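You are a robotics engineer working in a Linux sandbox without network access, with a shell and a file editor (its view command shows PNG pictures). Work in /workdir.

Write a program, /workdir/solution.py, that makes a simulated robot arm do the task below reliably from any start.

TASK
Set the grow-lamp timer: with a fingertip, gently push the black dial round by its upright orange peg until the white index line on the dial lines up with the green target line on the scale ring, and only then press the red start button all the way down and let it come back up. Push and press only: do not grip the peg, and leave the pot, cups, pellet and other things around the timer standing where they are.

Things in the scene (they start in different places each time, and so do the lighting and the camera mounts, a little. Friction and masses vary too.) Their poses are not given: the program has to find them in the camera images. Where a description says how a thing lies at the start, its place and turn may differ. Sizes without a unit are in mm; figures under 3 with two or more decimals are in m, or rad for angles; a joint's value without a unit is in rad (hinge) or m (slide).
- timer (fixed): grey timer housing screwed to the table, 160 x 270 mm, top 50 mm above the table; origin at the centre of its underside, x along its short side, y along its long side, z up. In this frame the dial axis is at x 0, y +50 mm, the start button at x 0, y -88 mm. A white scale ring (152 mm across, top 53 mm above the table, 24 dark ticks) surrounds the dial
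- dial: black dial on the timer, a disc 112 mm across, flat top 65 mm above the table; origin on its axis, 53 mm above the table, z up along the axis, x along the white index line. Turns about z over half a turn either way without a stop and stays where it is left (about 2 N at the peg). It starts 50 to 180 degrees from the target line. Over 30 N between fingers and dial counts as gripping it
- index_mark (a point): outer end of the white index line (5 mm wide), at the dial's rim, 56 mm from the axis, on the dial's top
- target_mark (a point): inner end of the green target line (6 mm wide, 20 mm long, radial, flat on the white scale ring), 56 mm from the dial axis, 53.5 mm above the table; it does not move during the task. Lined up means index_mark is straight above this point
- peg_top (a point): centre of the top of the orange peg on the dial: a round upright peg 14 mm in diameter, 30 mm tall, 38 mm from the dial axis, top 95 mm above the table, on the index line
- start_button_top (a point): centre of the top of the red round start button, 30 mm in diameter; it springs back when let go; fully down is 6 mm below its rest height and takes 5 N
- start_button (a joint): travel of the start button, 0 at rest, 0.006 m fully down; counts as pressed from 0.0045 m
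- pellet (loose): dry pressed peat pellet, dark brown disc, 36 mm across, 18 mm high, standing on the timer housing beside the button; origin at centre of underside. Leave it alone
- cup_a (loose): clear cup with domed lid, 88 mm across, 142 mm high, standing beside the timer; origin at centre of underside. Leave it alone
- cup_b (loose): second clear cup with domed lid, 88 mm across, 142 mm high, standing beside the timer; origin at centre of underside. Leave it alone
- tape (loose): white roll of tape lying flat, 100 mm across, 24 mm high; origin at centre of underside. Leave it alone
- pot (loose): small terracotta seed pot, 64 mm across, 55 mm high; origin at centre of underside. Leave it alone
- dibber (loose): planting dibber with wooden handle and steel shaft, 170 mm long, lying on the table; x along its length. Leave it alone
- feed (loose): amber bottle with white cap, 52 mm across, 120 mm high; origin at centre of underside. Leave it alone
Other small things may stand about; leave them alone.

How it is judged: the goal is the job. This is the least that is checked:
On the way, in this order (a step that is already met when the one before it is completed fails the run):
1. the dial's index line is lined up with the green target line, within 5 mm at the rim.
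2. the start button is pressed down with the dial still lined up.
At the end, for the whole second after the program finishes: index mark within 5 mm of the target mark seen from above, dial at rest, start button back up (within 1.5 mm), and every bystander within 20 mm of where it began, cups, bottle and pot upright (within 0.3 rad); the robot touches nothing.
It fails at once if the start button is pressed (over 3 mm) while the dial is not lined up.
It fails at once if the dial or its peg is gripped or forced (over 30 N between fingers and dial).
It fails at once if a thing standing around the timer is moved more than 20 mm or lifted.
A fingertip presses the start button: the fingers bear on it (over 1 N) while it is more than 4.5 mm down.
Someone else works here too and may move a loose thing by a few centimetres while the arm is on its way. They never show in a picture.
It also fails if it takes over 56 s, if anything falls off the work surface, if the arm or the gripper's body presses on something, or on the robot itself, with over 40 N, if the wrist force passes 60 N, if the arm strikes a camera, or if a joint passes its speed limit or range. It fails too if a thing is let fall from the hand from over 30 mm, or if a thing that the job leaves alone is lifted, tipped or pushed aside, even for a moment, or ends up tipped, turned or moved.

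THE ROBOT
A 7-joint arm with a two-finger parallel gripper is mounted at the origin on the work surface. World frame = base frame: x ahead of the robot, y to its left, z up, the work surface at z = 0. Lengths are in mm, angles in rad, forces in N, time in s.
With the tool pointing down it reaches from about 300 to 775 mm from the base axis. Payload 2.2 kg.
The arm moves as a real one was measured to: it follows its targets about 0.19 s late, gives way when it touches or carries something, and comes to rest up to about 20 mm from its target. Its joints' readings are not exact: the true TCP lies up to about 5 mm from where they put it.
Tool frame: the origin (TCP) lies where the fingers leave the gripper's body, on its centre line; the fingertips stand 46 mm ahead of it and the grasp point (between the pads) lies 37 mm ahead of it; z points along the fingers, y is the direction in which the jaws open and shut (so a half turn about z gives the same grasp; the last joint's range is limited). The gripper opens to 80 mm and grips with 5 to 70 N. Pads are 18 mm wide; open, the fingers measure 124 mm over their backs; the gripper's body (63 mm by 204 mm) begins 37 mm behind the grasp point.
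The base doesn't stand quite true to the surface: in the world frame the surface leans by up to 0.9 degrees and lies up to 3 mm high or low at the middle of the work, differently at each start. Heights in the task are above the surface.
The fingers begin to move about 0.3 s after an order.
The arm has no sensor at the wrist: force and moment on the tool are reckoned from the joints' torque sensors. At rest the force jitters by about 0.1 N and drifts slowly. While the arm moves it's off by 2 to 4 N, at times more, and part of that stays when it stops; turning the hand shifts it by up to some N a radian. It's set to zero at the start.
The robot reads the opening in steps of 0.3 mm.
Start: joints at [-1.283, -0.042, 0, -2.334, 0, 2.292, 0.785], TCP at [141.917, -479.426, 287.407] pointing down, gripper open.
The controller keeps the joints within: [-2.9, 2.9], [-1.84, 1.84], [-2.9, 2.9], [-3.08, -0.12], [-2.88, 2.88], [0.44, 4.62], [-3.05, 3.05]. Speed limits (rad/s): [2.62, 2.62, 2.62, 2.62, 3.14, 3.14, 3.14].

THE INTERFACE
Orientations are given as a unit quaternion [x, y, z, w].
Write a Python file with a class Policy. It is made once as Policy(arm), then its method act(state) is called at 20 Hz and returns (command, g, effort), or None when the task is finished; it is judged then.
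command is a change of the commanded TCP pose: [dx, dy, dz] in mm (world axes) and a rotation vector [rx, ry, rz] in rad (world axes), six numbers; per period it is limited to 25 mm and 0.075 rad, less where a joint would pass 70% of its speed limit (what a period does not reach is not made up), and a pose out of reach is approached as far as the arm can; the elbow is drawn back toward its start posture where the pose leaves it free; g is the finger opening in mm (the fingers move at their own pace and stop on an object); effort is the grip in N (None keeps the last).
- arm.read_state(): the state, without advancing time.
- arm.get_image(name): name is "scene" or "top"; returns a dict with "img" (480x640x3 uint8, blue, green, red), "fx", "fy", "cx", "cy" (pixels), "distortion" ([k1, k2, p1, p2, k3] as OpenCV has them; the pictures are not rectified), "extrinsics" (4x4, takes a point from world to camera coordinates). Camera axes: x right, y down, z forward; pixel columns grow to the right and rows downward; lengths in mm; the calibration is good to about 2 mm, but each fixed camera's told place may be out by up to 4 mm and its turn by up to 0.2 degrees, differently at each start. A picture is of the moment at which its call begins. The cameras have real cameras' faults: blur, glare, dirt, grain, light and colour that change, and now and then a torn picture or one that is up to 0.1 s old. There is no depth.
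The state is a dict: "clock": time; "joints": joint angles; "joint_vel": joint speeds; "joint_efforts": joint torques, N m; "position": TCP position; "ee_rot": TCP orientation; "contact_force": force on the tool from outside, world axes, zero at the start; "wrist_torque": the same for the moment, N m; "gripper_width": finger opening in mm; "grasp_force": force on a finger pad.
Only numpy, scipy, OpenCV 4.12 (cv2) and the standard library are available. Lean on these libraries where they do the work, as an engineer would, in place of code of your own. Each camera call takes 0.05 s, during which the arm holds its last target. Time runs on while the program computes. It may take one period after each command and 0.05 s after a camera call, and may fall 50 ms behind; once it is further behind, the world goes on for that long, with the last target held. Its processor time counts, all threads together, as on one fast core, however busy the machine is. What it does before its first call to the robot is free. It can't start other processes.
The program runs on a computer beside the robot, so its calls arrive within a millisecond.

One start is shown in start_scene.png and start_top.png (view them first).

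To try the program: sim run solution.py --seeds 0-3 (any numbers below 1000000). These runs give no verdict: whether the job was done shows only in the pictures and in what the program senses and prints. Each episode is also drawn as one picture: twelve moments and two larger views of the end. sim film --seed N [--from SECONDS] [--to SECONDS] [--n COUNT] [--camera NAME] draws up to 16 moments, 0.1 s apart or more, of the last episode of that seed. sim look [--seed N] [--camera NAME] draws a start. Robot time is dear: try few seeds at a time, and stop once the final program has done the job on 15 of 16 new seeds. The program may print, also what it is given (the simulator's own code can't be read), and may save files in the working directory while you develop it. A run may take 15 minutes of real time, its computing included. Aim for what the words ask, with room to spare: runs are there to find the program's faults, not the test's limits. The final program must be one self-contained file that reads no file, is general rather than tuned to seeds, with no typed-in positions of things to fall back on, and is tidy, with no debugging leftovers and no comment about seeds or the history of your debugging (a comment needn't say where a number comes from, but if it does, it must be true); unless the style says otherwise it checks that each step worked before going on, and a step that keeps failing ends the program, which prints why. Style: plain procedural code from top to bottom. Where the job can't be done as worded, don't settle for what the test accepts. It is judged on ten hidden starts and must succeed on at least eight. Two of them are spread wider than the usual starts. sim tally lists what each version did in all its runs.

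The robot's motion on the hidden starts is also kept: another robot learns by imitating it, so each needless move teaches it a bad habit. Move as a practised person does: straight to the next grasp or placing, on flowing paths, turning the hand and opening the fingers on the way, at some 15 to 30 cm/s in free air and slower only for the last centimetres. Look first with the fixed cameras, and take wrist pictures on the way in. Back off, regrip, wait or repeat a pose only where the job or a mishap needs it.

View /workdir/start_scene.png

View /workdir/start_top.png

```bash
cd /workdir; ls -la; sim --help; python3 -V; nproc
```

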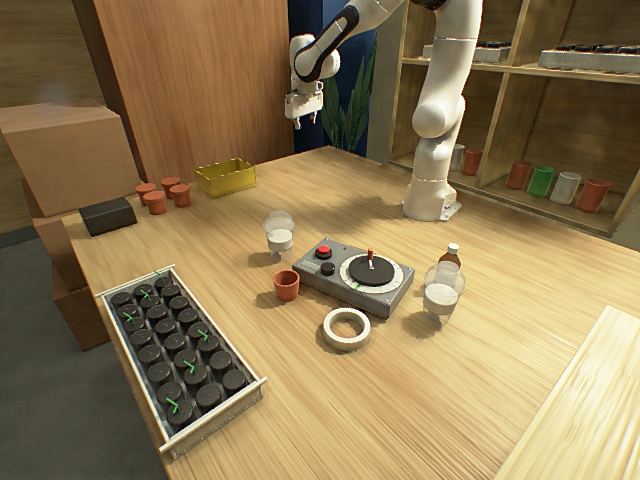

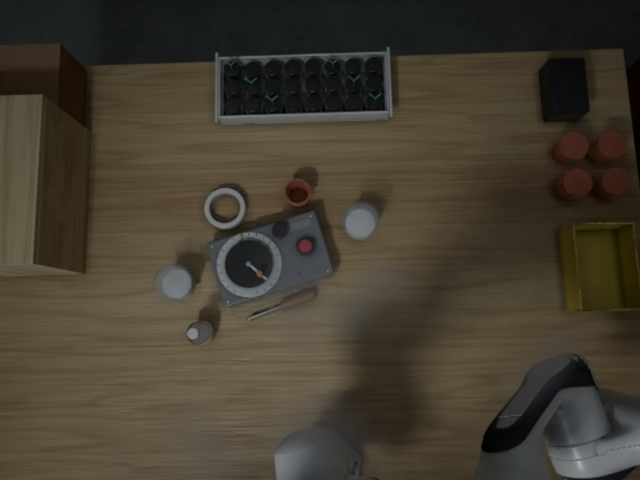

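```text
total 772
drwxr-xr-x  3 agent agent   4096 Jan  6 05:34 .
drwxr-xr-x 23 root  root    4096 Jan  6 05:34 ..
drwxr-xr-x  2 agent agent   4096 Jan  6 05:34 pics
-rw-r--r--  1 agent agent 488252 Jan  1  1970 start_scene.png
-rw-r--r--  1 agent agent 284976 Jan  1  1970 start_top.png
usage: sim [-h] {run,look,film,tally} ...

positional arguments:
  {run,look,film,tally}

options:
  -h, --help            show this help message and exit
Python 3.13.15
4
```

```bash
cd /workdir; sim run --help; sim look --help; sim film --help; sim tally; ls pics; python3 -c "
import cv2
a=cv2.imread('start_top.png')[170:350,160:400];b=cv2.imread('start_scene.png')[200:380,250:490]
cv2.imwrite('z.png',cv2.resize(cv2.vconcat([cv2.convertScaleAbs(a,alpha=1.7),b]),None,fx=4,fy=4,interpolation=cv2.INTER_CUBIC))"; python3 -c "import scipy,numpy;print(scipy.__version__,numpy.__version__)"; pip list 2>/dev/null
```

View /workdir/z.png

```text
usage: sim run [-h] [--seeds SEEDS] [--film] program

positional arguments:
  program

options:
  -h, --help     show this help message and exit
  --seeds SEEDS
  --film
usage: sim look [-h] [--seed SEED] [--camera CAMERA]

options:
  -h, --help       show this help message and exit
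  --seed SEED
  --camera CAMERA
usage: sim film [-h] [--seed SEED] [--from START] [--to STOP] [--n N]
                [--camera CAMERA]

options:
  -h, --help       show this help message and exit
  --seed SEED
  --from START
  --to STOP
  --n N
  --camera CAMERA
no runs yet
1.16.1 2.3.5
```

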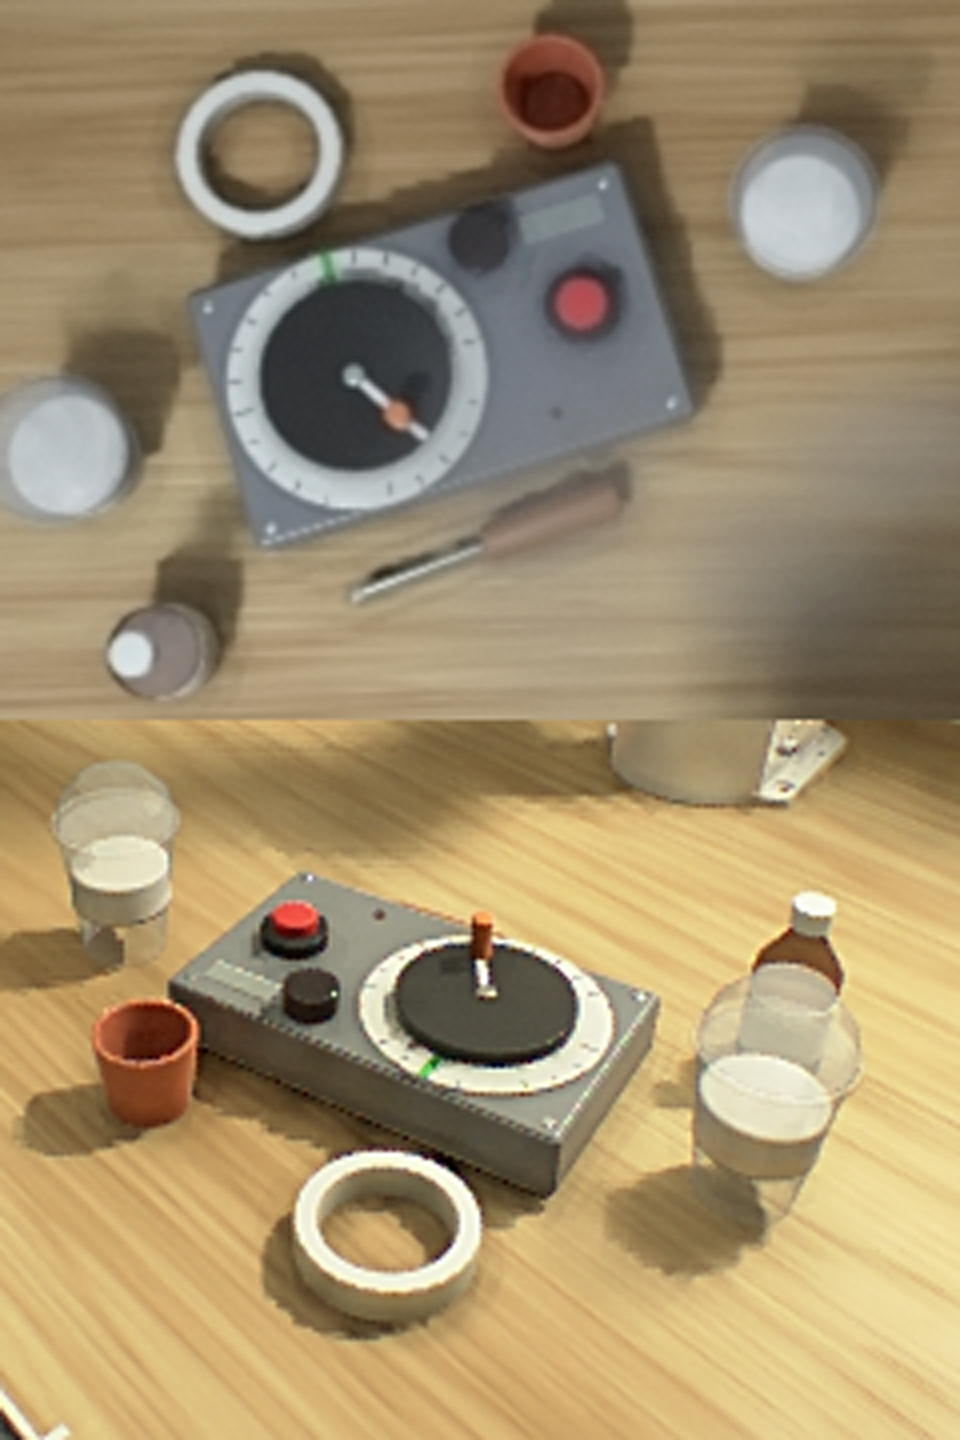

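```bash
cd /workdir; for s in 0 1 2 3 4 5; do sim look --seed $s; done; ls pics
```

```text
picture: /workdir/pics/look_1.png
picture: /workdir/pics/look_2.png
picture: /workdir/pics/look_3.png
picture: /workdir/pics/look_4.png
picture: /workdir/pics/look_5.png
picture: /workdir/pics/look_6.png
look_1.png
look_2.png
look_3.png
look_4.png
look_5.png
look_6.png
```

```bash
cd /workdir; python3 -c "
import cv2
for i in range(1,7): print(cv2.imread(f'pics/look_{i}.png').shape)"
```

View /workdir/pics/look_2.png

```text
(480, 640, 3)
(480, 640, 3)
(480, 640, 3)
(480, 640, 3)
(480, 640, 3)
(480, 640, 3)
```

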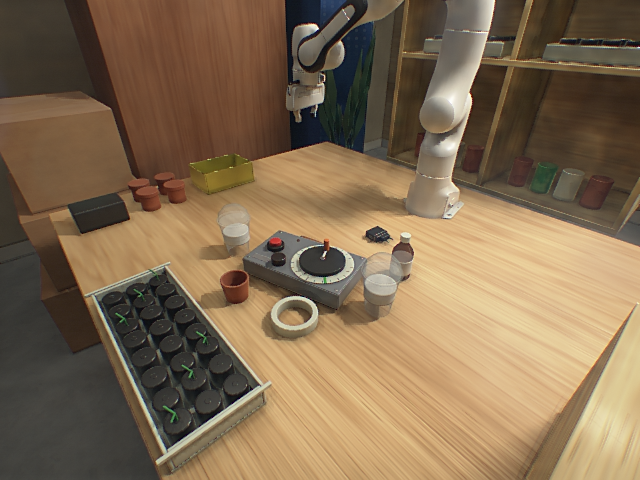

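```bash
cd /workdir; mkdir -p looks data; for s in $(seq 0 23); do for c in top scene; do f=$(sim look --seed $s --camera $c | awk '{print $2}'); mv $f looks/${c}_$s.png; done; done
python3 -c "
import cv2
for c,(y0,y1,x0,x1) in (('top',(120,400,100,460)),('scene',(140,420,170,530))):
  ims=[cv2.imread(f'looks/{c}_{i}.png')[y0:y1,x0:x1] for i in range(24)]
  cv2.imwrite(f'z_{c}.png',cv2.vconcat([cv2.hconcat(ims[i:i+4]) for i in range(0,24,4)]))
"
cat > cap.py <<'E'
import numpy as np, pickle, time
class Policy:
    def __init__(s, arm): s.arm=arm
    def act(s, st):
        d={'state':st}
        for c in ('top','scene'):
            d[c]=[s.arm.get_image(c) for _ in range(3)]
            print(c,{k:v for k,v in d[c][0].items() if k!='img'})
        print(st)
        pickle.dump(d,open('data/cap_%d.pkl'%(time.time_ns()//1000),'wb'))
        return None
E
sim run cap.py --seeds 0-1; ls data
```

View /workdir/z_top.png

View /workdir/z_scene.png

```text
seed 0: ran (1.6 s)
  peaks (forces smoothed over 0.04 s; joint_speed as a share of its limit): {'wrist_N': 0.08, 'joint_speed': 0.0}
  printed:
    top {'fx': 537.22, 'fy': 537.22, 'cx': 319.5, 'cy': 239.5, 'distortion': array([0., 0., 0., 0., 0.]), 'extrinsics': array([[-5.88443483e-03, -9.99961099e-01, -6.57072732e-03,
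            -2.65914109e+01],
           [-9.85311606e-01,  6.91940665e-03, -1.70625791e-01,
             5.05388180e+02],
           [ 1.70664619e-01,  5.47017755e-03, -9.85313993e-01,
             1.20109516e+03],
           [ 0.00000000e+00,  0.00000000e+00,  0.00000000e+00,
             1.00000000e+00]])}
    scene {'fx': 336.7111111111111, 'fy': 336.7111111111111, 'cx': 319.5, 'cy': 239.5, 'distortion': array([ 0.003 , -0.0001,  0.    ,  0.    ,  0.    ]), 'extrinsics': array([[-7.71134589e-01,  6.36543860e-01,  1.27812263e-02,
             3.82924352e+02],
           [ 3.50908960e-01,  4.41684371e-01, -8.25698382e-01,
            -1.01111867e+02],
           [-5.31238504e-01, -6.32239536e-01, -5.63967040e-01,
             1.18314675e+03],
           [ 0.00000000e+00,  0.00000000e+00,  0.00000000e+00,
             1.00000000e+00]])}
    {'clock': 0.0, 'joints': array([-1.28310872e+00, -3.85561407e-02,  1.16736581e-04, -2.33493634e+00,
           -4.02188414e-08,  2.29255180e+00,  7.85416715e-01]), 'joint_vel': array([-1.08151553e-03,  2.57731680e-05, -1.00923598e-03, -3.11909733e-04,
            4.50697451e-04,  1.49324742e-03,  3.88122116e-05]), 'joint_efforts': array([ -0.11879387, -27.06458811,  -0.07578148,  21.20876005,
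             0.46869428,   2.4261819 ,   0.05479711]), 'position': array([ 141.81418898, -479.06540204,  285.5170746 ]), 'ee_rot': array([ 0.80119408, -0.59840153, -0.00153503, -0.00114362]), 'contact_force': array([0., 0., 0.]), 'wrist_torque': array([-0.00266473, -0.00172365, -0.00400818]), 'grasp_force': 0.0, 'gripper_width': 80.47800000000001}
seed 1: ran (1.6 s)
  peaks (forces smoothed over 0.04 s; joint_speed as a share of its limit): {'wrist_N': 0.06, 'joint_speed': 0.0}
  printed:
    top {'fx': 537.22, 'fy': 537.22, 'cx': 319.5, 'cy': 239.5, 'distortion': array([0., 0., 0., 0., 0.]), 'extrinsics': array([[-2.03005563e-02, -9.99793437e-01, -9.85102821e-04,
            -8.28028015e+00],
           [-9.86009019e-01,  2.01837014e-02, -1.65465500e-01,
             5.02726569e+02],
           [ 1.65451204e-01, -2.38772145e-03, -9.86215087e-01,
             1.22636674e+03],
           [ 0.00000000e+00,  0.00000000e+00,  0.00000000e+00,
             1.00000000e+00]])}
    scene {'fx': 336.7111111111111, 'fy': 336.7111111111111, 'cx': 319.5, 'cy': 239.5, 'distortion': array([ 0.003 , -0.0001,  0.    ,  0.    ,  0.    ]), 'extrinsics': array([[-7.50887058e-01,  6.60265016e-01,  1.47897089e-02,
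             3.69191951e+02],
           [ 3.44245845e-01,  4.10408842e-01, -8.44428434e-01,
            -1.03038259e+02],
           [-5.63616381e-01, -6.28979086e-01, -5.35464177e-01,
             1.16286320e+03],
           [ 0.00000000e+00,  0.00000000e+00,  0.00000000e+00,
             1.00000000e+00]])}
    {'clock': 0.0, 'joints': array([-1.28309811e+00, -3.85597914e-02,  1.02060855e-04, -2.33495143e+00,
            2.89543050e-06,  2.29257710e+00,  7.85395651e-01]), 'joint_vel': array([-0.00090927,  0.00011272,  0.00100165,  0.00078425,  0.00061396,
            0.0007181 ,  0.00039477]), 'joint_efforts': array([  0.27974283, -27.11721227,   0.35411497,  21.22635349,
             0.51810764,   2.44100333,   0.05376754]), 'position': array([ 141.81219716, -479.06498088,  285.51463075]), 'ee_rot': array([ 0.80119859, -0.5983955 , -0.00152863, -0.0011406 ]), 'contact_force': array([0., 0., 0.]), 'wrist_torque': array([ 0.00395531, -0.00904958,  0.00267741]), 'grasp_force': 0.0, 'gripper_width': 80.47800000000001}
2 run
cap_1799213816870112.pkl
cap_1799213816917382.pkl
```

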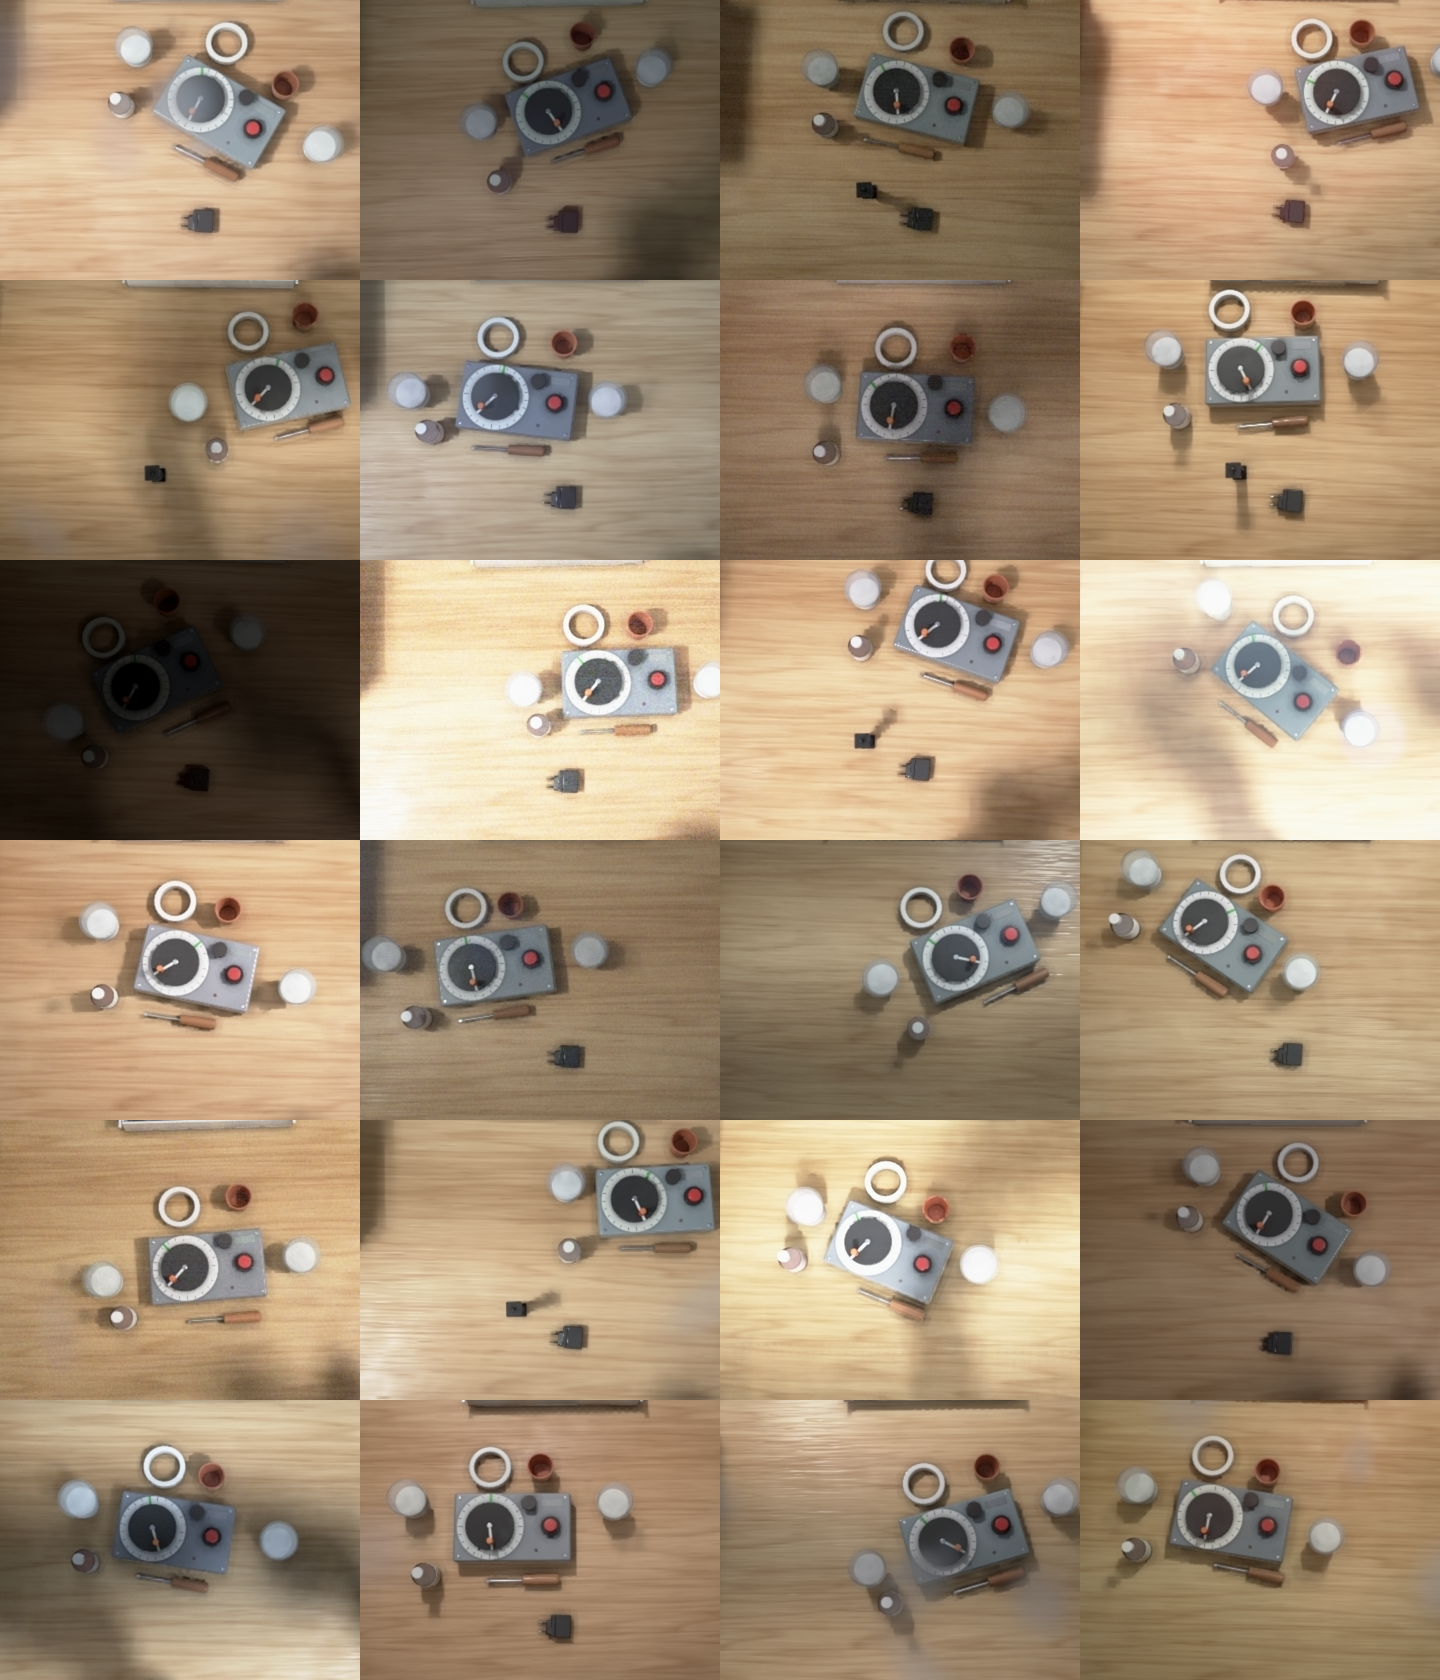

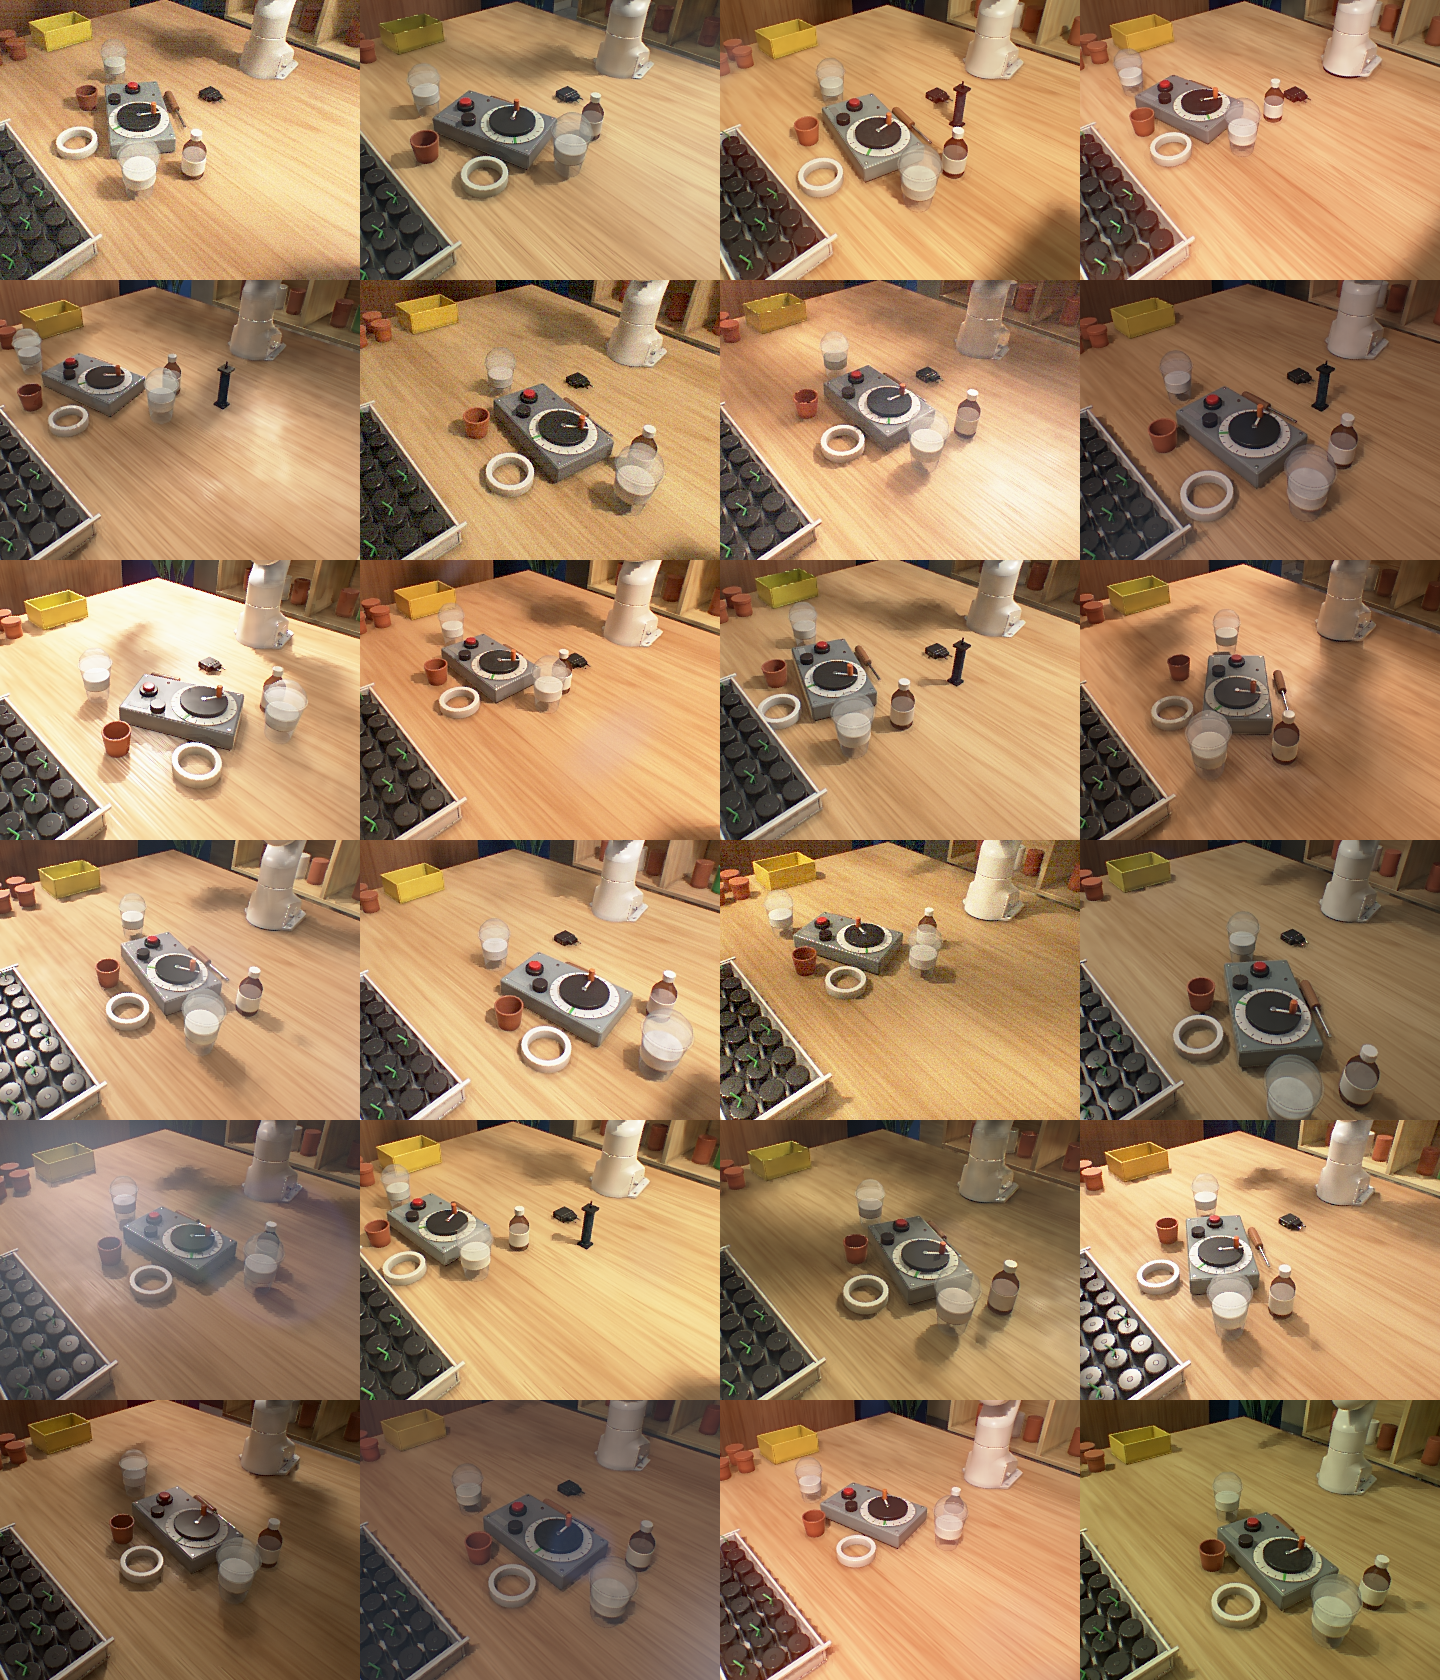

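```bash
cd /workdir; (for s in $(seq 24 99); do for c in top scene; do f=$(sim look --seed $s --camera $c | awk '{print $2}'); mv $f looks/${c}_$s.png; done; done) 
cat > t0.py <<'E'
import pickle,glob,cv2,numpy as np
rows=[]
for f in sorted(glob.glob('data/cap*')):
    d=pickle.load(open(f,'rb'))
    for c in ('top','scene'):
        E=d[c][0]['extrinsics'];print(c,-E[:3,:3].T@E[:3,3])
        ims=[x['img'] for x in d[c]]
        print([im.mean((0,1)).round(1) for im in ims], np.std(ims[0].astype(float)-ims[1]))
    r=[]
    for c,(y0,x0) in (('top',(160,220)),('scene',(205,235))):
        m=np.mean([x['img'] for x in d[c]],0)[y0:y0+130,x0:x0+140]
        r.append(cv2.resize(np.clip(m*255/np.percentile(m,99.5),0,255).astype('uint8'),None,fx=6,fy=6,interpolation=cv2.INTER_CUBIC))
    rows.append(cv2.hconcat(r))
cv2.imwrite('z.png',cv2.vconcat(rows))
ims=[cv2.resize(cv2.imread(f'looks/top_{i}.png')[110:390,110:490],None,fx=.5,fy=.5,interpolation=cv2.INTER_AREA) for i in range(24,96)]
ims=[cv2.convertScaleAbs(i,alpha=140/i.mean()) for i in ims]
cv2.imwrite('z_top.png',cv2.vconcat([cv2.hconcat(ims[i:i+8]) for i in range(0,72,8)]))
E
python3 t0.py
```

View /workdir/z.png

View /workdir/z_top.png

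```text
top [ 292.62098281  -15.49723054 1292.63712999]
[array([55.9, 68.2, 77.3]), array([55.9, 68.2, 77.3]), array([55.9, 68.2, 77.3])] 0.778102889204966
scene [968.10069652 529.93991429 530.20290674]
[array([ 81.3, 108.2, 130.5]), array([ 81.5, 108.4, 130.6]), array([ 82. , 109.1, 131.5])] 4.578002802096722
top [ 292.82391686  -36.6575665  1269.51339736]
[array([116.8, 138.9, 159. ]), array([116.8, 138.9, 159. ]), array([116.8, 138.9, 159. ])] 0.6199618973715947
scene [959.30038271 548.94353851 578.87362295]
[array([ 98.1, 130.5, 157.4]), array([ 96.2, 128.4, 155.5]), array([ 95.1, 126.6, 153.6])] 19.790132023057147
```

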